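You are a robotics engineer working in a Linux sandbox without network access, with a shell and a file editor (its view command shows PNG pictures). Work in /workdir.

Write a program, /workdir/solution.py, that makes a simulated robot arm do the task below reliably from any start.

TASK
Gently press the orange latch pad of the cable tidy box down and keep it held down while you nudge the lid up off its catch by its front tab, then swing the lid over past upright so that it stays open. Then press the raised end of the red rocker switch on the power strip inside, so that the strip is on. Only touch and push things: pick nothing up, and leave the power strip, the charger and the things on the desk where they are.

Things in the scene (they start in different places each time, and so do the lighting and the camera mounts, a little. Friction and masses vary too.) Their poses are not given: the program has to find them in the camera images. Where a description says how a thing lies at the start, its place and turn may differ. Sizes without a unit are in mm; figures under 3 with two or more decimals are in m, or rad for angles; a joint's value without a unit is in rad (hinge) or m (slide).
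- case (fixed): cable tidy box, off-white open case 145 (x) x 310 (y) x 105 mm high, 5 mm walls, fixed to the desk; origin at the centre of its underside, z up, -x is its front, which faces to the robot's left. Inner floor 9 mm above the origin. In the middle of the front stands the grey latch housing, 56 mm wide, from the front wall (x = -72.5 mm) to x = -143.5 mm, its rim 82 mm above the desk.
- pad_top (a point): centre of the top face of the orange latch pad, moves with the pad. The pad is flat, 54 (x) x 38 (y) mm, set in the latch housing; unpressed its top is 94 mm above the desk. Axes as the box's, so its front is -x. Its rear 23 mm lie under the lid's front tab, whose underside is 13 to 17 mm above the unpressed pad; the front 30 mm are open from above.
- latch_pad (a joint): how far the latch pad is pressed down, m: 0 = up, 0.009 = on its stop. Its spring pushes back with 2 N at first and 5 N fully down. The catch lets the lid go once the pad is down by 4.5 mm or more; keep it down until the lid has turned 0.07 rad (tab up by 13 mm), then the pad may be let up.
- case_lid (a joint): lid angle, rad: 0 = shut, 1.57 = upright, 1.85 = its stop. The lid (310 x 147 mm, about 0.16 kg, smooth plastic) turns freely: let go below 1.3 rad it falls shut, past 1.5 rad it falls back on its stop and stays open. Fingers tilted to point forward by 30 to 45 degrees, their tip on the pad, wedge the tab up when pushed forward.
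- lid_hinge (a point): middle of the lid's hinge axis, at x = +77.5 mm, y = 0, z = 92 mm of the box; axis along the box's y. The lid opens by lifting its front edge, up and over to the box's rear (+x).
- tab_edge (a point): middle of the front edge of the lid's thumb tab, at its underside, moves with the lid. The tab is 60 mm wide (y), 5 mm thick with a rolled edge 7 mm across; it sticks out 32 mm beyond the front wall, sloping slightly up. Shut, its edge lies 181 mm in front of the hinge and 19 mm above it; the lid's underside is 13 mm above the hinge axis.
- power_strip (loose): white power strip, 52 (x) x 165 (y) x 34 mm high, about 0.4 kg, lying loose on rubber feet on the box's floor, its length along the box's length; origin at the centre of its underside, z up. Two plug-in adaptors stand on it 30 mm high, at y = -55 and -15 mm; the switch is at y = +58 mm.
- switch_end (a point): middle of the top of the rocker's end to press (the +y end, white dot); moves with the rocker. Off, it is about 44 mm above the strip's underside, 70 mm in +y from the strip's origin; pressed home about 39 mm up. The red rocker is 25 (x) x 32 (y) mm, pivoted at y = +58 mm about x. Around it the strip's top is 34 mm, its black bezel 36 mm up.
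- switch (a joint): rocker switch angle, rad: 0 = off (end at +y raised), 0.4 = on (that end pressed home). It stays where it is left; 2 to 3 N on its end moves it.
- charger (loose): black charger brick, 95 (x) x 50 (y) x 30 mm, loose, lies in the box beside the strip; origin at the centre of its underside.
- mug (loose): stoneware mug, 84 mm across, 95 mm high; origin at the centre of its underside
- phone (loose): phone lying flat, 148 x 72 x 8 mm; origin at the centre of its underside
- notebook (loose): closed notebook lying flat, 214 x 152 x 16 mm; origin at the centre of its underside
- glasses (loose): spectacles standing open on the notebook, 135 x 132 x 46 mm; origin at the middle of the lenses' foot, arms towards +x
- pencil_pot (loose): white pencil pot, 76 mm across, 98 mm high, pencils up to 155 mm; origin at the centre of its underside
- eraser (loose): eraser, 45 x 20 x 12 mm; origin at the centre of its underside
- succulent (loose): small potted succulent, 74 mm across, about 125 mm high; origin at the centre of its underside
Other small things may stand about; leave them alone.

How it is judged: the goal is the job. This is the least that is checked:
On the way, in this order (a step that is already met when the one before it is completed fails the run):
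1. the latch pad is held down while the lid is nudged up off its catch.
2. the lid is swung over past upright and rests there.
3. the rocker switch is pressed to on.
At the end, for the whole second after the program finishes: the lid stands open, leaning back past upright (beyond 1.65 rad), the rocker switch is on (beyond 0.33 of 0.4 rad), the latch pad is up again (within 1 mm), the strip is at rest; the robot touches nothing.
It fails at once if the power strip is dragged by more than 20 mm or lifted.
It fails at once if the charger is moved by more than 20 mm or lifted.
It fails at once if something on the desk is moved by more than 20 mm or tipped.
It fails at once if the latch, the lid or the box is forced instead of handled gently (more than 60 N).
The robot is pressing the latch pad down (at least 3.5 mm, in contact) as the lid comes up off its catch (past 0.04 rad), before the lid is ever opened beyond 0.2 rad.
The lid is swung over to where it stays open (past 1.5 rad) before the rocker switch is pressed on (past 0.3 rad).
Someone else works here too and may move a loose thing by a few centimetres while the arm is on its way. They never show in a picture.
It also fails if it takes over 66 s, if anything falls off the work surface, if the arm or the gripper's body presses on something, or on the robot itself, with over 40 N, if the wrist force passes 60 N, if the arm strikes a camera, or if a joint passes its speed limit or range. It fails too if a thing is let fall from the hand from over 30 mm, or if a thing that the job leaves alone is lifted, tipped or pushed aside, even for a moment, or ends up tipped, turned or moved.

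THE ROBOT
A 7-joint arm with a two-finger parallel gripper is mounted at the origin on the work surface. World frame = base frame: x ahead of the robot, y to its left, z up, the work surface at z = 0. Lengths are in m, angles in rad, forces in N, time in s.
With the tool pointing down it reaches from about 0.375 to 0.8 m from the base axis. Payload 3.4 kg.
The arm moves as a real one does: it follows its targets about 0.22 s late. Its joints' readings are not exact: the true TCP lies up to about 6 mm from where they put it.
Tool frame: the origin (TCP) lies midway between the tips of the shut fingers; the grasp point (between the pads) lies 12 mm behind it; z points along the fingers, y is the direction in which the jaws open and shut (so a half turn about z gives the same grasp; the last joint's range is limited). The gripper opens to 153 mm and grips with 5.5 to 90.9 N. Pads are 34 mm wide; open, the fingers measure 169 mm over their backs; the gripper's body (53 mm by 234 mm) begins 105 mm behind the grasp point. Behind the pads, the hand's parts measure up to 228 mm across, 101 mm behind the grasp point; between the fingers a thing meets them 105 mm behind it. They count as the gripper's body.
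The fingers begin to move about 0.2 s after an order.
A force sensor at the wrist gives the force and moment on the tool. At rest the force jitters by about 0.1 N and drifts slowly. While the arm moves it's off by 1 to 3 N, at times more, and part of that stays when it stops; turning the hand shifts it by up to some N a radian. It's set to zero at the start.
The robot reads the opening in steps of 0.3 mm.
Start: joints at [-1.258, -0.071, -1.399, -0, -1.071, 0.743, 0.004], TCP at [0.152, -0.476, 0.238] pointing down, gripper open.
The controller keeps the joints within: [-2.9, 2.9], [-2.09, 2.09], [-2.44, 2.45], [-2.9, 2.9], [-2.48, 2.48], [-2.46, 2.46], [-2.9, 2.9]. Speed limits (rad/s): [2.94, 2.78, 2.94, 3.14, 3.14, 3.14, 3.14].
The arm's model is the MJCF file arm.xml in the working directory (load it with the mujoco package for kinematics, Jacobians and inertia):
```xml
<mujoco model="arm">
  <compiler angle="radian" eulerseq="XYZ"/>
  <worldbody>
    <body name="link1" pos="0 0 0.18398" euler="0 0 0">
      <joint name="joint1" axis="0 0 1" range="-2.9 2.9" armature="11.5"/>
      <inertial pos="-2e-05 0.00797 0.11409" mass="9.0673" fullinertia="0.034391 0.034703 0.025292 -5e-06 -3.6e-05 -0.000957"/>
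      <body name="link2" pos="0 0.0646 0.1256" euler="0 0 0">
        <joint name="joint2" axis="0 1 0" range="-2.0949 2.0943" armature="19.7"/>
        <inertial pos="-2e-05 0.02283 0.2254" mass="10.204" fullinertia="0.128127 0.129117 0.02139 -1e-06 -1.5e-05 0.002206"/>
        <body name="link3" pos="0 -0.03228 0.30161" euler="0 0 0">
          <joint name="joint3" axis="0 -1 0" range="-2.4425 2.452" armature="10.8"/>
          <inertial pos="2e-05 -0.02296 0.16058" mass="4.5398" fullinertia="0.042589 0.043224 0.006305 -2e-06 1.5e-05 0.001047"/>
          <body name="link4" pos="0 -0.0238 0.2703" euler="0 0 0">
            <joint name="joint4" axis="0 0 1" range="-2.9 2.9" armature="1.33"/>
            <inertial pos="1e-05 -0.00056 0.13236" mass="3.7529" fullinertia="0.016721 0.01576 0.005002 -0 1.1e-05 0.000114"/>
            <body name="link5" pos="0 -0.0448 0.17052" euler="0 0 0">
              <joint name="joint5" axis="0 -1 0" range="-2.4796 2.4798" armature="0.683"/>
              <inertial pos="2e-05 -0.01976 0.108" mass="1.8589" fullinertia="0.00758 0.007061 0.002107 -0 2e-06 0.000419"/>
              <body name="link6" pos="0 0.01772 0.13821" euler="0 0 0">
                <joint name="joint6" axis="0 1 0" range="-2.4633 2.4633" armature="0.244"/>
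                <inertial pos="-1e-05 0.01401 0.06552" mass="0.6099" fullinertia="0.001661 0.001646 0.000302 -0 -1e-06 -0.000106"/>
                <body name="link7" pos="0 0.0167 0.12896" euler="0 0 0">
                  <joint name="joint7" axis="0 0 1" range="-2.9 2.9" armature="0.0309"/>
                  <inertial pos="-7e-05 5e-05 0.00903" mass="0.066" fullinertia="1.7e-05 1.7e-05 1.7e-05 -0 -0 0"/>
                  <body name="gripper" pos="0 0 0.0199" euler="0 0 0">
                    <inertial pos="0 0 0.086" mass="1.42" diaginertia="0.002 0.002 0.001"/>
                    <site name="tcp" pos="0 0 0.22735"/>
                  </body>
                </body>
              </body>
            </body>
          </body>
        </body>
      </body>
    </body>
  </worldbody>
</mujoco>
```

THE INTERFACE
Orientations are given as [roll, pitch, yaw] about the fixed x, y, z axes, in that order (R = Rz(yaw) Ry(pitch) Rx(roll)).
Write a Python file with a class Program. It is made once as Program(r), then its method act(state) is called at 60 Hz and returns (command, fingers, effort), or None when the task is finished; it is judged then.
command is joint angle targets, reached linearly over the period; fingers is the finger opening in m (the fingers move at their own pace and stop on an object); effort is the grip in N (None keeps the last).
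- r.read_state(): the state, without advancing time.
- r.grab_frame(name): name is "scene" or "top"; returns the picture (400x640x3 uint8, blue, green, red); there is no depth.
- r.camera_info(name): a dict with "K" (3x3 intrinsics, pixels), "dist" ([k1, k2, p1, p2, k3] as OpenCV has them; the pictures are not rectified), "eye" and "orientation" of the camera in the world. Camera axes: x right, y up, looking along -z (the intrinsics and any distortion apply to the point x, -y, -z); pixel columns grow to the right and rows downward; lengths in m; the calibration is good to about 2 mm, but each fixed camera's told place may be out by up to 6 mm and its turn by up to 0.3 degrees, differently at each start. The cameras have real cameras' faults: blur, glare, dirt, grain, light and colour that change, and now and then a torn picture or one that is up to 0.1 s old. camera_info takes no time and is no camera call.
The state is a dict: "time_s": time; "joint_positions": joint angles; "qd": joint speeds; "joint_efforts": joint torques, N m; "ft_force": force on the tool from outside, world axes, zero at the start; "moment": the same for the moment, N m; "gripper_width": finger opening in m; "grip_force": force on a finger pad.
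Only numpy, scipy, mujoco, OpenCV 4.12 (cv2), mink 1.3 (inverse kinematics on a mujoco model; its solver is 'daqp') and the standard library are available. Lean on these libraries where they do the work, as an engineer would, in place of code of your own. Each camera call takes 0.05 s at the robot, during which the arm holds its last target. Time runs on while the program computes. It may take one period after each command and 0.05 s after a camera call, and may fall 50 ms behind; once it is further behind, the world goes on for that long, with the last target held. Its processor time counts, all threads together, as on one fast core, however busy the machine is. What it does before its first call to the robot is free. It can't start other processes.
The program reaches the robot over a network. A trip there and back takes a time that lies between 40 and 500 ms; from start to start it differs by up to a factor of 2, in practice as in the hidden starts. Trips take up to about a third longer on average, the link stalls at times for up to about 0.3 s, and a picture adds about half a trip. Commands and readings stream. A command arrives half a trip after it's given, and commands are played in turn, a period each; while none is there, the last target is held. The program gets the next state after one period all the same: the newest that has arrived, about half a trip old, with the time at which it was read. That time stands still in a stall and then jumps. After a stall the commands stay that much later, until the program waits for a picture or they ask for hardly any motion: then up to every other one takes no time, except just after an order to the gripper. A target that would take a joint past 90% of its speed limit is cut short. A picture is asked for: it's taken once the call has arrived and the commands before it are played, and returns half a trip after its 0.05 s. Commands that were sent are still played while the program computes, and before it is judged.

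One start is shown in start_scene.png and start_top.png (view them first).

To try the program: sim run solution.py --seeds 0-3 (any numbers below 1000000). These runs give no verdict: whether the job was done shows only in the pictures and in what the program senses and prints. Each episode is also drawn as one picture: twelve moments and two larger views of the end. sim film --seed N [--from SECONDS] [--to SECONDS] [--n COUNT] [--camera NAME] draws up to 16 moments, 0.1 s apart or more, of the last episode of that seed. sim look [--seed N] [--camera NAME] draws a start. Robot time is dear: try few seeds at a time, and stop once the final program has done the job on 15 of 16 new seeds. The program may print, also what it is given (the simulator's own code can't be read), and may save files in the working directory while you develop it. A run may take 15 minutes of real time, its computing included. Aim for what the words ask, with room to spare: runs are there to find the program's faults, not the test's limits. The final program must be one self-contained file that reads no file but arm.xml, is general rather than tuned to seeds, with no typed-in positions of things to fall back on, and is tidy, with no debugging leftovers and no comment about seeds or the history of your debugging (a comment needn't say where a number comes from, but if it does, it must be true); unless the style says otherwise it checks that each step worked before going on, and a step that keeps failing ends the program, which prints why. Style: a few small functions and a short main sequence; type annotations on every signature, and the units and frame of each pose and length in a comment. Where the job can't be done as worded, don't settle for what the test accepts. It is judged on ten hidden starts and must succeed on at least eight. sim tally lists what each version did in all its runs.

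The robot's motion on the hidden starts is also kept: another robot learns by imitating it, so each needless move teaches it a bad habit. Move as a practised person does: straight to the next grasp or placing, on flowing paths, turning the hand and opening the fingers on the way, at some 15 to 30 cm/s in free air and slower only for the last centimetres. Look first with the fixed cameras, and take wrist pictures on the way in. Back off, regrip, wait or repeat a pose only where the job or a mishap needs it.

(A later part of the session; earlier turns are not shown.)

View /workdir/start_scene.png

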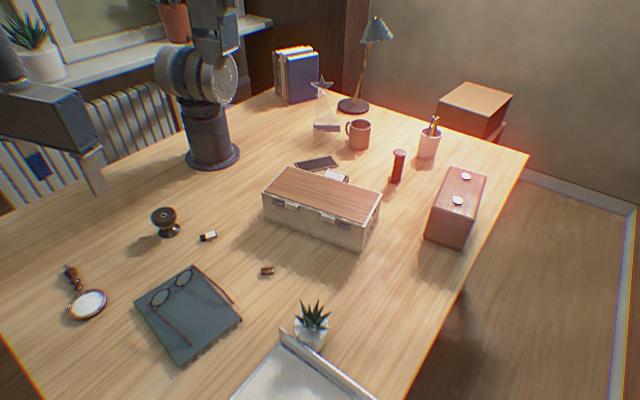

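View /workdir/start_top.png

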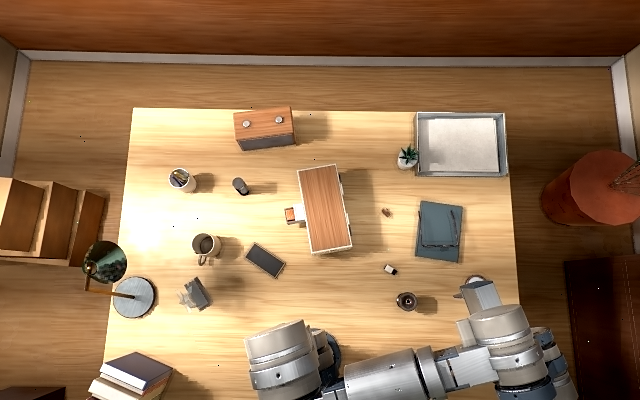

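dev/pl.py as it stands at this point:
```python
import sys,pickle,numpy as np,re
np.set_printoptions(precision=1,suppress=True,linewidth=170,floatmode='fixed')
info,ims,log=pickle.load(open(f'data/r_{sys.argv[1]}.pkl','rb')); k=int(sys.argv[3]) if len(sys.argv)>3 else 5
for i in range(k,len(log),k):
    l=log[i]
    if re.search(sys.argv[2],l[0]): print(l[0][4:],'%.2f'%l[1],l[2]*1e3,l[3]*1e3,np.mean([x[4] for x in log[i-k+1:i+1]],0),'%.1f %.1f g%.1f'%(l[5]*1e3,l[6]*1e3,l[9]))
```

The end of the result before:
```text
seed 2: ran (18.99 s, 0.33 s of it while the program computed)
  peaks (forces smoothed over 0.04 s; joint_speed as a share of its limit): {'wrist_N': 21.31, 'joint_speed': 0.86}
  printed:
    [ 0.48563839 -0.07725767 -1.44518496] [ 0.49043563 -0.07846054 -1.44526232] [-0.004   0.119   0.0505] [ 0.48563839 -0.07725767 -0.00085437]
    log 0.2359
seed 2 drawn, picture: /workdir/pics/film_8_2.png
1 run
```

```bash
cd /workdir; python dev/pl.py 0.2359 . 5; python - <<'E'
import pickle,glob,cv2,numpy as np
info,ims,log=pickle.load(open('data/r_0.2359.pkl','rb'))
R=lambda a:cv2.resize(a,None,fx=4,fy=4,interpolation=cv2.INTER_CUBIC)
cv2.imwrite('pics/z.png',np.hstack([R(ims[2][1][130:300,240:400]),R(ims[3][1][130:300,240:400]),R(ims[4][1][80:250,220:380])]))
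E
```

View /workdir/pics/z.png

```text
s_pad/glide/follow 0.85 [ 347.5 -371.8  238.7] [ 354.0 -381.1  238.3] [ 0.1 -0.0  0.1] 152.8 152.8 g0.0
s_pad/glide/follow 0.94 [ 342.1 -364.1  238.9] [ 354.0 -381.1  238.3] [-0.0 -0.1  0.1] 152.7 152.8 g0.0
s_pad/glide/follow 1.02 [ 332.6 -351.1  239.3] [ 354.0 -380.9  238.3] [ 0.1 -0.2  0.0] 152.3 152.8 g0.0
s_pad/glide/follow 1.11 [ 320.8 -335.5  239.8] [ 352.3 -378.1  238.6] [ 0.7 -0.7  0.2] 151.7 152.8 g0.0
s_pad/glide/follow 1.20 [ 306.9 -317.7  240.2] [ 347.7 -371.6  238.8] [ 0.8 -1.0  0.1] 150.6 152.8 g0.0
s_pad/glide/follow 1.28 [ 292.2 -299.7  240.5] [ 341.2 -362.6  239.0] [ 0.9 -1.0 -0.1] 149.1 152.8 g0.0
s_pad/glide/follow 1.37 [ 277.1 -282.0  240.7] [ 332.4 -350.5  239.3] [ 1.1 -1.0 -0.6] 147.2 152.5 g0.0
s_pad/glide/follow 1.45 [ 261.6 -264.7  240.7] [ 321.3 -335.7  239.8] [ 1.0 -0.3 -0.9] 144.7 152.0 g0.0
s_pad/glide/follow 1.52 [ 245.7 -247.8  240.6] [ 309.8 -320.7  240.2] [ 0.6  0.2 -0.7] 141.9 151.2 g0.0
s_pad/glide/follow 1.62 [ 229.5 -231.2  240.3] [ 294.4 -301.7  240.6] [-0.0  0.1 -0.5] 138.5 149.9 g0.0
s_pad/glide/follow 1.69 [ 212.9 -214.9  239.8] [ 281.5 -286.5  240.8] [ 0.3  0.0 -0.3] 134.7 148.3 g0.0
s_pad/glide/follow 1.78 [ 195.9 -199.1  239.2] [ 265.4 -268.2  240.9] [ 0.7  0.1 -0.4] 130.3 146.0 g0.0
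s_pad/glide/follow 1.86 [ 178.6 -183.6  238.4] [ 251.5 -253.1  240.8] [ 0.3  0.2 -0.4] 125.4 143.9 g0.0
s_pad/glide/follow 1.95 [ 160.9 -168.6  237.3] [ 233.9 -234.9  240.5] [ 0.4 -0.6  0.4] 120.0 140.4 g0.0
s_pad/glide/follow 2.03 [ 142.9 -154.0  236.0] [ 217.4 -218.7  240.1] [-0.3 -0.3 -0.1] 114.2 136.8 g0.0
s_pad/glide/follow 2.12 [ 124.6 -139.9  234.5] [ 200.5 -202.8  239.5] [ 0.4  0.3 -0.2] 107.7 132.8 g0.0
s_pad/glide/follow 2.19 [ 105.9 -126.2  232.7] [ 185.0 -188.9  238.7] [-0.1  0.0  0.0] 100.8 128.6 g0.0
s_pad/glide/follow 2.25 [  87.0 -112.9  230.5] [ 172.7 -178.3  238.1] [-0.3 -0.2 -0.3] 93.4 125.2 g0.0
s_pad/glide/follow 2.36 [  67.7 -100.2  228.0] [ 149.6 -159.1  236.5] [ 0.2  0.3 -0.1] 85.6 118.1 g0.0
s_pad/glide/follow 2.45 [ 48.2 -88.0 225.2] [ 129.5 -143.4  235.0] [-0.0 -0.5 -0.0] 77.3 111.2 g0.0
s_pad/glide/follow 2.53 [ 28.4 -76.2 221.8] [ 111.2 -129.3  233.5] [0.3 0.0 0.1] 68.6 104.7 g0.0
s_pad/glide/follow 2.61 [  8.4 -65.1 218.0] [  94.1 -117.6  231.7] [0.1 0.1 0.5] 59.5 98.4 g0.0
s_pad/glide/follow 2.68 [-11.7 -54.5 213.5] [  76.8 -106.0  229.6] [ 0.1 -0.3 -0.2] 50.2 91.5 g0.0
s_pad/glide/follow 2.78 [-32.0 -44.4 208.3] [ 53.6 -91.2 226.2] [-0.5  0.3 -0.9] 40.7 82.1 g0.0
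s_pad/glide/follow 2.87 [-52.3 -35.0 202.1] [ 33.9 -79.3 223.0] [-0.2 -0.5 -0.5] 31.2 73.4 g0.0
s_pad/glide/follow 2.94 [-72.5 -26.3 194.7] [ 16.0 -69.2 219.5] [-0.6 -0.2 -0.0] 21.9 65.5 g0.0
s_pad/glide/follow 3.03 [-92.3 -18.3 185.6] [ -6.1 -57.6 214.4] [0.3 0.3 0.4] 13.2 55.5 g0.0
s_pad/glide/follow 3.09 [-111.1  -11.1  173.9] [-20.2 -50.5 210.8] [0.2 0.0 0.3] 5.6 48.9 g0.0
s_pad/glide/follow 3.20 [-126.4   -5.4  158.9] [-46.6 -37.9 203.1] [0.0 0.4 0.5] 0.7 36.6 g0.0
s_pad/glide/follow 3.28 [-133.6   -2.3  144.3] [-66.8 -28.8 196.0] [0.4 0.1 0.0] 0.0 27.1 g0.0
s_pad/glide/follow 3.36 [-134.7   -0.9  132.5] [-84.7 -21.4 188.0] [0.1 0.6 0.7] 0.0 19.2 g0.0
s_pad/glide/follow 3.44 [-133.2   -0.3  124.1] [-102.9  -14.5  177.8] [-0.8 -0.1  0.6] 0.0 10.8 g0.0
s_pad/glide/follow 3.53 [-131.1   -0.1  118.2] [-119.1   -8.7  164.8] [-1.4  0.3  0.4] 0.0 4.2 g0.0
s_pad/glide/follow 3.62 [-129.3   -0.0  114.3] [-128.7   -4.9  151.7] [-1.6  0.1  0.1] 0.0 0.8 g0.0
s_pad/glide/follow 3.69 [-127.9   -0.0  111.8] [-132.1   -3.1  140.8] [-1.1 -0.0 -0.4] 0.0 0.5 g0.0
s_pad/glide/follow 3.78 [-126.6   -0.0  109.7] [-131.8   -2.1  130.1] [-0.8 -0.1 -0.4] 0.0 0.5 g0.0
press_pad/probe 3.86 [-125.8    0.0  108.4] [-130.5   -1.7  123.7] [-0.6 -0.1 -0.2] 0.0 0.5 g0.0
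press_pad/probe 3.95 [-125.8    0.0  108.4] [-128.8   -1.0  118.2] [-0.4  0.0 -0.2] 0.0 0.5 g0.0
press_pad/probe 4.03 [-125.4    0.0  107.8] [-127.7   -0.4  115.2] [-0.2  0.2 -0.4] 0.0 0.5 g0.0
press_pad/probe 4.12 [-124.6    0.0  106.6] [-126.7    0.0  112.3] [ 0.2  0.3 -0.2] 0.0 0.5 g0.0
press_pad/probe 4.20 [-123.8    0.0  105.3] [-126.1    0.0  110.5] [-0.1 -0.4 -0.0] 0.0 0.5 g0.0
press_pad/probe 4.28 [-123.0    0.0  104.1] [-125.8    0.2  109.4] [-0.3 -0.0  0.0] 0.0 0.5 g0.0
press_pad/probe 4.36 [-122.2    0.0  102.8] [-125.5    0.4  108.4] [-0.3  0.2  0.1] 0.0 0.5 g0.0
press_pad/probe 4.45 [-121.4    0.0  101.5] [-124.8    0.3  107.1] [-0.3  0.1  0.2] 0.0 0.5 g0.0
press_pad/probe 4.53 [-120.5    0.0  100.3] [-124.1    0.2  105.8] [-0.5 -0.0  0.2] 0.0 0.5 g0.0
press_pad/probe 4.62 [-119.7    0.0   99.0] [-123.3    0.1  104.5] [-0.3  0.1  0.2] 0.0 0.5 g0.0
press_pad/probe 4.67 [-118.9    0.0   97.8] [-122.7    0.0  103.7] [-0.1  0.1  0.2] 0.0 0.5 g0.0
press_pad/probe 4.73 [-118.1    0.0   96.5] [-122.2    0.0  102.8] [-0.1  0.2  0.3] 0.0 0.5 g0.0
press_pad/probe 4.73 [-117.8    0.0   96.0] [-122.2    0.0  102.8] [-0.3  0.4  0.4] 0.0 0.5 g0.0
press_pad/probe 4.95 [-117.1    0.0   95.0] [-120.0   -0.0   99.5] [-0.1  0.2 -0.0] 0.0 0.5 g0.0
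press_pad/probe 5.03 [-116.3    0.0   93.7] [-119.4   -0.2   98.7] [-0.3 -0.1 -0.5] 0.0 0.5 g0.0
press_pad/probe 5.08 [-115.5    0.0   92.5] [-119.2   -0.2   98.3] [-0.3 -0.3 -0.2] 0.0 0.5 g0.0
press_pad/follow 5.20 [-114.7    0.0   92.2] [-118.8    0.1   98.3] [-1.3 -0.5  1.0] 0.0 0.5 g1.0
press_pad/follow 5.28 [-114.4    0.0   91.7] [-118.4    0.2   97.5] [-2.3 -0.7  2.1] 0.0 0.5 g1.1
press_pad/follow 5.33 [-114.2    0.0   91.4] [-118.1    0.3   96.9] [-2.7 -0.4  2.3] 0.0 0.5 g1.2
nudge_lid/probe 5.44 [-113.9    0.0   91.4] [-117.1    0.4   95.3] [-3.2 -0.5  2.8] 0.0 0.5 g1.4
nudge_lid/probe 5.53 [-113.3    0.0   91.4] [-116.2    0.4   94.0] [-3.6 -0.2  3.2] 0.0 0.5 g1.7
nudge_lid/probe 5.61 [-112.6    0.0   91.4] [-115.5    0.3   93.0] [-3.9  0.0  3.5] 0.0 0.5 g1.8
nudge_lid/probe 5.70 [-111.9    0.0   91.4] [-114.9    0.2   92.2] [-3.9  0.3  3.7] 0.0 0.5 g1.9
nudge_lid/probe 5.78 [-111.3    0.0   91.4] [-114.5    0.2   91.8] [-4.2  0.4  4.1] 0.0 0.5 g2.0
nudge_lid/probe 5.87 [-110.6    0.0   91.4] [-113.9    0.2   91.5] [-4.3  0.2  4.2] 0.0 0.5 g2.1
nudge_lid/probe 5.92 [-109.9    0.0   91.4] [-113.5    0.1   91.3] [-4.3  0.4  4.3] 0.0 0.5 g2.1
nudge_lid/probe 6.03 [-109.3    0.0   91.4] [-112.6    0.0   91.0] [-4.6  0.3  4.2] 0.0 0.5 g2.1
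nudge_lid/probe 6.10 [-108.6    0.0   91.4] [-112.0    0.0   91.1] [-4.6  0.2  4.2] 0.0 0.5 g2.1
nudge_lid/probe 6.20 [-107.9    0.0   91.4] [-111.2   -0.0   91.2] [-4.7 -0.0  4.2] 0.0 0.5 g2.1
nudge_lid/probe 6.27 [-107.3    0.0   91.4] [-110.7    0.0   91.2] [-4.3 -0.1  4.1] 0.0 0.5 g2.1
nudge_lid/probe 6.37 [-106.6    0.0   91.4] [-109.9    0.1   91.3] [-4.4 -0.2  4.0] 0.0 0.5 g2.1
nudge_lid/probe 6.45 [-105.9    0.0   91.4] [-109.3    0.2   91.3] [-4.3 -0.3  4.1] 0.0 0.5 g2.1
nudge_lid/probe 6.53 [-105.3    0.0   91.4] [-108.7    0.2   91.3] [-4.4 -0.3  4.1] 0.0 0.5 g2.1
nudge_lid/probe 6.62 [-104.6    0.0   91.4] [-108.0    0.2   91.3] [-4.3 -0.2  3.9] 0.0 0.5 g2.1
nudge_lid/probe 6.69 [-103.9    0.0   91.4] [-107.3    0.2   91.4] [-4.4 -0.1  3.9] 0.0 0.5 g2.1
nudge_lid/probe 6.78 [-103.3    0.0   91.4] [-106.6    0.2   91.4] [-4.3  0.3  3.8] 0.0 0.5 g2.1
nudge_lid/probe 6.87 [-102.6    0.0   91.4] [-105.9    0.1   91.4] [-4.4  0.4  4.1] 0.0 0.5 g2.1
nudge_lid/probe 6.94 [-101.9    0.0   91.4] [-105.3    0.1   91.4] [-4.6  0.3  4.1] 0.0 0.5 g2.1
nudge_lid/probe 7.02 [-101.3    0.0   91.4] [-104.7    0.1   91.4] [-4.5  0.2  4.2] 0.0 0.5 g2.1
nudge_lid/probe 7.12 [-100.6    0.0   91.4] [-103.9    0.0   91.4] [-4.5  0.1  4.1] 0.0 0.5 g2.1
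nudge_lid/probe 7.20 [-99.9   0.0  91.4] [-103.2   -0.0   91.4] [-4.5 -0.0  4.2] 0.0 0.5 g2.1
nudge_lid/probe 7.28 [-99.3   0.0  91.4] [-102.6   -0.0   91.4] [-4.4 -0.2  4.3] 0.0 0.5 g2.1
nudge_lid/probe 7.36 [-98.6   0.0  91.4] [-101.9   -0.0   91.4] [-4.5 -0.3  4.2] 0.0 0.5 g2.1
nudge_lid/probe 7.45 [-97.9   0.0  91.4] [-101.2   -0.0   91.4] [-4.5 -0.1  4.0] 0.0 0.5 g2.1
nudge_lid/probe 7.53 [-97.3   0.0  91.4] [-100.6   -0.0   91.3] [-4.6 -0.1  4.1] 0.0 0.5 g2.1
nudge_lid/probe 7.62 [-96.6   0.0  91.4] [-99.8  -0.0  91.4] [-4.5 -0.2  4.1] 0.0 0.5 g2.1
nudge_lid/probe 7.68 [-95.9   0.0  91.4] [-99.3  -0.0  91.3] [-4.3 -0.3  4.0] 0.0 0.5 g2.1
nudge_lid/probe 7.78 [-95.3   0.0  91.4] [-98.5  -0.0  91.4] [-4.5 -0.2  3.9] 0.0 0.5 g2.1
nudge_lid/probe 7.87 [-94.6   0.0  91.4] [-98.1   0.0  91.3] [-6.3 -0.9  4.5] 0.0 0.5 g4.7
nudge_lid/follow 7.95 [-98.3   0.0  91.5] [-98.1   0.0  91.3] [-13.0  -3.0   6.4] 0.5 0.5 g5.5
nudge_lid/follow 8.00 [-98.6   0.0  91.8] [-98.0   0.1  91.3] [-15.0  -3.5   7.2] 1.5 0.5 g6.1
nudge_lid/follow 8.11 [-99.2   0.0  92.2] [-97.9   0.1  91.2] [-18.7  -4.4   8.7] 3.1 0.5 g7.5
nudge_lid/follow 8.19 [-99.9   0.0  92.8] [-98.0   0.1  91.2] [-19.1  -4.1   8.7] 5.2 0.5 g7.1
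nudge_lid/follow 8.27 [-100.9    0.0   93.5] [-98.1   0.1  91.2] [-12.6  -3.2   7.3] 7.8 0.5 g5.4
nudge_lid/follow 8.37 [-102.0    0.0   94.3] [-98.1   0.0  91.4] [-8.5 -1.7  4.8] 10.7 0.5 g5.3
nudge_lid/follow 8.43 [-103.0    0.0   95.1] [-98.2   0.0  91.6] [-6.2 -0.6  4.2] 13.6 1.1 g6.6
nudge_lid/follow 8.53 [-104.1    0.0   95.9] [-98.8   0.0  92.2] [-5.9 -0.3  4.2] 16.6 2.6 g6.2
nudge_lid/follow 8.60 [-105.2    0.0   96.7] [-99.3   0.1  92.8] [-5.9 -0.7  4.0] 19.5 4.2 g6.3
nudge_lid/follow 8.70 [-106.2    0.0   97.4] [-100.2    0.1   93.7] [-6.7 -1.3  4.3] 22.3 7.1 g6.8
nudge_lid/follow 8.77 [-107.0    0.0   98.1] [-101.0    0.1   94.3] [-6.9 -1.5  4.1] 24.6 9.5 g6.5
nudge_lid/follow 8.87 [-107.7    0.0   98.5] [-102.2    0.1   95.3] [-6.6 -1.4  4.7] 26.4 12.9 g6.3
nudge_lid/follow 8.94 [-108.1    0.0   98.9] [-103.1    0.1   96.1] [-6.3 -1.2  4.5] 27.6 15.5 g6.0
nudge_lid/follow 9.03 [-108.4    0.0   99.1] [-104.2    0.1   97.0] [-6.1 -1.4  4.5] 28.3 18.9 g6.1
swing_lid/follow 9.12 [-108.2    0.0  101.0] [-105.1    0.1   97.7] [-6.0 -1.3  4.8] 28.5 21.6 g6.0
swing_lid/follow 9.20 [-107.6    0.0  104.8] [-105.9    0.1   98.3] [-5.8 -1.3  4.5] 28.5 23.9 g6.0
swing_lid/follow 9.27 [-106.4    0.0  111.1] [-106.3    0.1   98.7] [-5.8 -1.3  4.5] 28.5 25.5 g6.0
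swing_lid/follow 9.36 [-104.3    0.0  119.7] [-106.8    0.1   99.1] [-5.8 -1.3  4.8] 28.5 27.1 g5.9
swing_lid/follow 9.44 [-101.1    0.0  130.6] [-107.0    0.1   99.7] [-6.4 -0.7  4.8] 28.5 27.9 g6.0
swing_lid/follow 9.53 [-96.4   0.0 142.8] [-106.9    0.0  101.5] [-4.4  0.8  3.5] 28.5 28.1 g3.6
swing_lid/follow 9.62 [-90.4   0.0 154.6] [-106.4   -0.3  106.1] [-1.5  2.4  1.0] 27.0 28.4 g1.2
swing_lid/follow 9.62 [-83.3   0.0 165.8] [-106.4   -0.3  106.1] [-1.9  1.4 -0.1] 24.3 28.4 g1.2
swing_lid/follow 9.75 [-75.5   0.0 176.6] [-103.7   -1.2  118.1] [-0.6  0.4 -1.5] 21.7 28.4 g0.3
swing_lid/follow 9.83 [-67.0   0.0 186.8] [-100.7   -0.7  128.7] [-0.4 -0.4 -1.7] 19.0 28.4 g0.4
swing_lid/follow 9.94 [-57.9   0.0 196.4] [-96.2   0.5 142.4] [-0.5 -0.7 -0.9] 16.3 28.4 g0.4
swing_lid/follow 10.03 [-48.2   0.0 205.4] [-91.4   0.5 152.2] [-1.6 -0.8 -0.3] 13.7 28.1 g0.7
swing_lid/follow 10.09 [-37.9   0.0 213.8] [-86.5   0.5 160.2] [-1.9 -0.3 -0.0] 11.0 26.6 g0.8
swing_lid/follow 10.20 [-27.1   0.0 221.4] [-77.1   0.5 173.7] [-2.3 -0.6  0.1] 8.3 23.1 g0.8
swing_lid/follow 10.28 [-15.8   0.0 228.4] [-68.8   0.4 183.9] [-2.0 -0.7  0.4] 5.7 20.5 g0.7
swing_lid/follow 10.37 [ -4.1   0.0 234.6] [-59.8   0.5 193.6] [-1.6 -0.4  0.1] 3.0 17.9 g0.6
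swing_lid/follow 10.43 [  8.0   0.0 240.1] [-53.2   0.5 200.0] [-2.1 -0.7  0.5] 0.3 16.0 g0.5
swing_lid/follow 10.53 [ 20.5   0.0 244.4] [-41.2   0.5 210.2] [-1.7 -0.3  0.3] 0.0 12.9 g0.4
swing_lid/follow 10.61 [ 33.3   0.0 247.7] [-30.6   0.5 218.1] [-1.5  0.1  0.0] 0.0 10.3 g0.4
swing_lid/follow 10.70 [ 46.4   0.0 249.9] [-18.3   0.1 226.1] [-1.5  0.6 -0.3] 0.0 7.1 g0.4
swing_lid/follow 10.78 [ 58.6   0.0 251.0] [ -6.7  -0.1 232.5] [-1.5  0.4  0.3] 0.0 4.5 g0.4
swing_lid/follow 10.85 [ 68.4   0.0 251.3] [  2.8  -0.2 237.1] [-0.8 -0.2  0.7] 0.0 2.4 g0.3
swing_lid/follow 10.95 [ 75.8   0.0 251.1] [ 17.7  -0.4 242.7] [-0.7  0.1  0.7] 0.0 0.5 g0.3
swing_lid/follow 11.02 [ 80.5   0.0 250.8] [ 27.9  -0.8 245.7] [-1.2  0.1  0.4] 0.0 0.5 g0.2
swing_lid/follow 11.12 [ 83.7   0.0 250.5] [ 43.1  -1.0 248.9] [-0.8 -0.3  0.7] 0.0 0.5 g0.2
r_view/glide/follow 11.20 [ 80.0   1.2 249.2] [ 54.9  -0.8 250.7] [-0.5 -0.3  0.4] 0.0 0.5 g0.1
r_view/glide/follow 11.28 [ 72.8   3.6 246.8] [ 64.7  -0.5 251.3] [-0.2 -0.2  0.6] 0.0 0.5 g0.1
r_view/glide/follow 11.36 [ 61.7   7.2 243.1] [ 71.7  -0.5 251.1] [ 0.3 -0.3  0.1] 0.0 0.5 g0.0
r_view/glide/follow 11.45 [ 46.8  12.2 238.1] [ 77.6  -0.6 250.6] [ 0.3  0.1 -0.0] 0.0 0.5 g0.0
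r_view/glide/follow 11.53 [ 28.0  18.4 231.8] [ 79.7  -0.3 250.2] [ 0.6 -0.1 -0.3] 0.0 0.5 g0.0
r_view/glide/follow 11.62 [  7.0  25.3 224.7] [ 78.2   1.0 249.3] [ 0.5 -0.2  0.1] 0.0 0.5 g0.0
r_view/glide/follow 11.68 [-14.1  32.2 217.7] [ 74.0   3.2 247.6] [ 1.0 -0.4 -0.0] 0.0 0.5 g0.0
r_view/glide/follow 11.78 [-35.2  39.2 210.6] [ 63.4   7.0 243.8] [ 0.2 -0.0  0.4] 0.0 0.5 g0.0
r_view/glide/follow 11.87 [-54.7  45.6 204.0] [ 48.4  12.1 238.5] [ 0.8 -0.0  0.6] 0.0 0.5 g0.0
r_view/glide/follow 11.94 [-70.4  50.8 198.8] [ 34.2  16.9 233.7] [0.4 0.0 0.4] 0.0 0.5 g0.0
r_view/glide/follow 12.03 [-82.3  54.7 194.8] [ 16.5  22.6 227.7] [-0.4 -0.4  0.3] 0.0 0.5 g0.0
r_view/glide/follow 12.12 [-90.2  57.3 192.1] [ -0.1  28.0 222.3] [-0.1 -0.4 -0.3] 0.0 0.5 g0.0
r_view/glide/follow 12.19 [-94.4  58.7 190.7] [-17.5  33.8 216.7] [ 0.7 -0.3 -0.3] 0.0 0.5 g0.0
s_rocker/glide/follow 12.60 [-92.0  61.1 191.8] [-89.8  57.4 191.9] [ 0.2 -0.1 -0.2] 0.0 0.5 g0.0
s_rocker/glide/follow 12.69 [-86.5  64.9 194.1] [-92.4  58.1 191.2] [-0.4 -0.3 -0.0] 0.0 0.5 g0.0
s_rocker/glide/follow 12.78 [-77.1  71.5 197.3] [-93.1  58.4 191.3] [-0.2 -0.3  0.1] 0.0 0.5 g0.0
s_rocker/glide/follow 12.85 [-64.3  80.4 200.6] [-93.0  59.1 191.6] [-0.6 -0.7  0.0] 0.0 0.5 g0.0
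s_rocker/glide/follow 12.93 [-47.9  91.9 201.8] [-91.5  60.8 192.3] [-1.0 -0.8 -0.1] 0.0 0.5 g0.0
s_rocker/glide/follow 13.02 [-29.8 104.6 195.9] [-86.6  64.7 194.1] [-0.7 -0.8 -0.4] 0.0 0.5 g0.0
s_rocker/glide/follow 13.11 [-16.4 114.0 180.0] [-78.0  71.1 196.7] [-1.3 -0.7 -0.3] 0.0 0.5 g0.0
s_rocker/glide/follow 13.18 [ -9.3 118.9 158.6] [-68.5  78.0 198.5] [-1.4 -0.8 -0.1] 0.0 0.5 g0.0
s_rocker/glide/follow 13.27 [ -6.0 121.2 135.8] [-56.1  87.0 198.1] [-2.1 -1.0  0.3] 0.0 0.5 g0.0
s_rocker/glide/follow 13.35 [ -4.7 122.2 114.4] [-42.4  97.3 193.0] [-1.9 -0.8  0.7] 0.0 0.5 g0.0
s_rocker/glide/follow 13.44 [ -4.2 122.5  98.6] [-26.2 109.4 181.0] [-0.3  0.0  1.2] 0.0 0.5 g0.0
s_rocker/glide/follow 13.51 [ -4.1 122.6  87.4] [-15.3 116.6 167.8] [1.0 1.1 1.7] 0.0 0.5 g0.0
s_rocker/glide/follow 13.61 [ -4.0 122.6  79.2] [ -4.2 122.1 142.8] [2.0 0.6 0.4] 0.0 0.5 g0.0
s_rocker/glide/follow 13.68 [ -4.0 122.6  73.4] [ -0.6 122.6 123.8] [ 2.0  0.8 -0.2] 0.0 0.5 g0.0
s_rocker/glide/follow 13.78 [ -4.0 122.6  69.2] [ -0.3 121.2 105.2] [ 1.3 -0.3 -1.2] 0.0 0.5 g0.0
s_rocker/glide/follow 13.86 [ -4.0 122.6  66.1] [ -2.2 121.3  93.3] [ 0.8 -0.4 -0.9] 0.0 0.5 g0.0
s_rocker/glide/follow 13.93 [ -4.0 122.6  64.2] [ -4.0 121.5  85.8] [-0.3 -0.2 -0.8] 0.0 0.5 g0.0
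s_rocker/glide/follow 14.03 [ -4.0 122.6  62.8] [ -4.9 122.3  79.1] [-0.3 -0.6 -0.2] 0.0 0.5 g0.0
s_rocker/glide/follow 14.09 [ -4.0 122.6  61.3] [ -5.1 122.9  75.2] [-0.0 -0.1  0.1] 0.0 0.5 g0.0
press_rocker/probe 14.18 [ -4.0 122.6  60.4] [ -5.3 123.3  70.6] [-0.1  0.1  0.0] 0.0 0.5 g0.0
press_rocker/probe 14.26 [ -4.0 122.6  60.4] [ -5.1 123.2  67.7] [-0.3 -0.4 -0.1] 0.0 0.5 g0.0
press_rocker/probe 14.36 [ -4.0 122.6  60.4] [ -4.7 123.1  64.8] [-0.3 -0.3 -0.3] 0.0 0.5 g0.0
press_rocker/probe 14.44 [ -4.0 122.6  59.9] [ -4.3 123.0  62.9] [ 0.0 -0.2  0.1] 0.0 0.5 g0.0
press_rocker/probe 14.53 [ -4.0 122.6  59.3] [ -4.2 122.8  61.7] [-0.2 -0.4 -0.1] 0.0 0.5 g0.0
press_rocker/probe 14.60 [ -4.0 122.6  58.6] [ -4.1 122.7  61.1] [-0.3 -0.4 -0.1] 0.0 0.5 g0.0
press_rocker/probe 14.68 [ -4.0 122.6  57.9] [ -4.0 122.8  60.8] [-0.3 -0.2  0.3] 0.0 0.5 g0.0
press_rocker/probe 14.78 [ -4.0 122.6  57.3] [ -4.0 122.9  60.2] [-0.3 -0.2  0.3] 0.0 0.5 g0.0
press_rocker/probe 14.86 [ -4.0 122.6  56.6] [ -3.9 122.9  59.6] [-0.2 -0.4  0.0] 0.0 0.5 g0.0
press_rocker/probe 14.94 [ -4.0 122.6  55.9] [ -4.0 122.7  58.8] [-0.2 -0.4  0.0] 0.0 0.5 g0.0
press_rocker/probe 15.02 [ -4.0 122.6  55.3] [ -4.0 122.6  58.1] [-0.2 -0.5  0.1] 0.0 0.5 g0.0
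press_rocker/probe 15.11 [ -4.0 122.6  54.6] [ -4.0 122.6  57.4] [-0.4 -0.5  0.1] 0.0 0.5 g0.0
press_rocker/probe 15.18 [ -4.0 122.6  53.9] [ -4.0 122.6  56.8] [-0.5 -0.6  0.2] 0.0 0.5 g0.0
press_rocker/probe 15.27 [ -4.0 122.6  53.3] [ -4.0 122.6  56.2] [-0.3 -0.4  0.1] 0.0 0.5 g0.0
press_rocker/probe 15.36 [ -4.0 122.6  52.6] [ -4.0 122.7  55.6] [-0.5 -0.5  0.3] 0.0 0.5 g0.0
press_rocker/probe 15.43 [ -4.0 122.6  51.9] [ -4.0 122.7  55.1] [-0.3 -0.3  0.3] 0.0 0.5 g0.0
press_rocker/probe 15.52 [ -4.0 122.6  51.3] [ -4.0 122.7  54.4] [-0.4 -0.3  2.3] 0.0 0.5 g1.4
press_rocker/probe 15.60 [ -4.0 122.6  50.6] [ -3.9 123.0  54.0] [-0.7 -0.1  3.0] 0.0 0.5 g1.4
press_rocker/probe 15.69 [ -4.0 122.6  49.9] [ -3.9 123.3  53.3] [-0.8  0.7  3.3] 0.0 0.5 g1.7
press_rocker/probe 15.76 [ -4.0 122.6  49.3] [ -3.9 123.5  52.8] [-0.8  1.7  3.7] 0.0 0.5 g1.9
press_rocker/probe 15.85 [ -4.0 122.6  48.6] [ -3.9 123.7  52.1] [-1.0  2.2  5.7] 0.0 0.5 g3.9
r_view/glide/follow 15.93 [ -4.0 122.6  54.7] [ -3.9 123.8  51.9] [-1.4  1.7 10.1] 0.0 0.5 g5.4
r_view/glide/follow 16.02 [ -4.0 122.6  61.0] [ -3.9 123.7  51.6] [-1.1  0.8 12.0] 0.0 0.5 g5.5
r_view/glide/follow 16.11 [ -4.0 122.6  71.7] [ -3.9 123.6  51.1] [-0.4  0.1 12.5] 0.0 0.5 g5.9
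r_view/glide/follow 16.18 [ -4.2 122.5  86.8] [ -3.9 123.5  50.9] [ 0.2  0.2 10.2] 0.0 0.5 g4.5
r_view/glide/follow 16.27 [ -4.7 122.1 106.1] [ -4.2 122.2  52.1] [ 0.1 -0.1  2.4] 0.0 0.5 g0.0
r_view/glide/follow 16.36 [ -6.3 121.0 128.8] [ -4.2 120.7  56.9] [-0.3 -0.3 -0.8] 0.0 0.5 g0.0
r_view/glide/follow 16.44 [-10.2 118.3 151.5] [ -3.4 121.0  66.7] [ 0.2 -0.2 -1.2] 0.0 0.5 g0.0
r_view/glide/follow 16.52 [-18.3 112.6 172.4] [ -2.6 122.1  79.5] [ 0.9 -0.2 -1.2] 0.0 0.5 g0.0
r_view/glide/follow 16.61 [-32.6 102.6 187.4] [ -2.1 122.8  99.8] [ 1.1  0.0 -0.7] 0.0 0.5 g0.0
r_view/glide/follow 16.69 [-50.5  90.1 193.9] [ -2.6 122.8 120.7] [ 1.0  0.1 -0.5] 0.0 0.5 g0.0
r_view/glide/follow 16.76 [-66.3  79.0 194.8] [ -4.9 120.9 138.1] [ 1.8 -0.3  0.4] 0.0 0.5 g0.0
r_view/glide/follow 16.79 [-78.7  70.4 193.6] [ -7.1 119.1 146.6] [1.7 0.2 0.5] 0.0 0.5 g0.0
r_view/glide/follow 16.93 [-87.5  64.2 192.1] [-27.9 105.2 176.6] [1.5 0.1 0.7] 0.0 0.5 g0.0
r_view/glide/follow 17.02 [-92.7  60.6 191.0] [-45.2  94.7 186.1] [-1.5 -0.5  0.7] 0.0 0.5 g0.0
```

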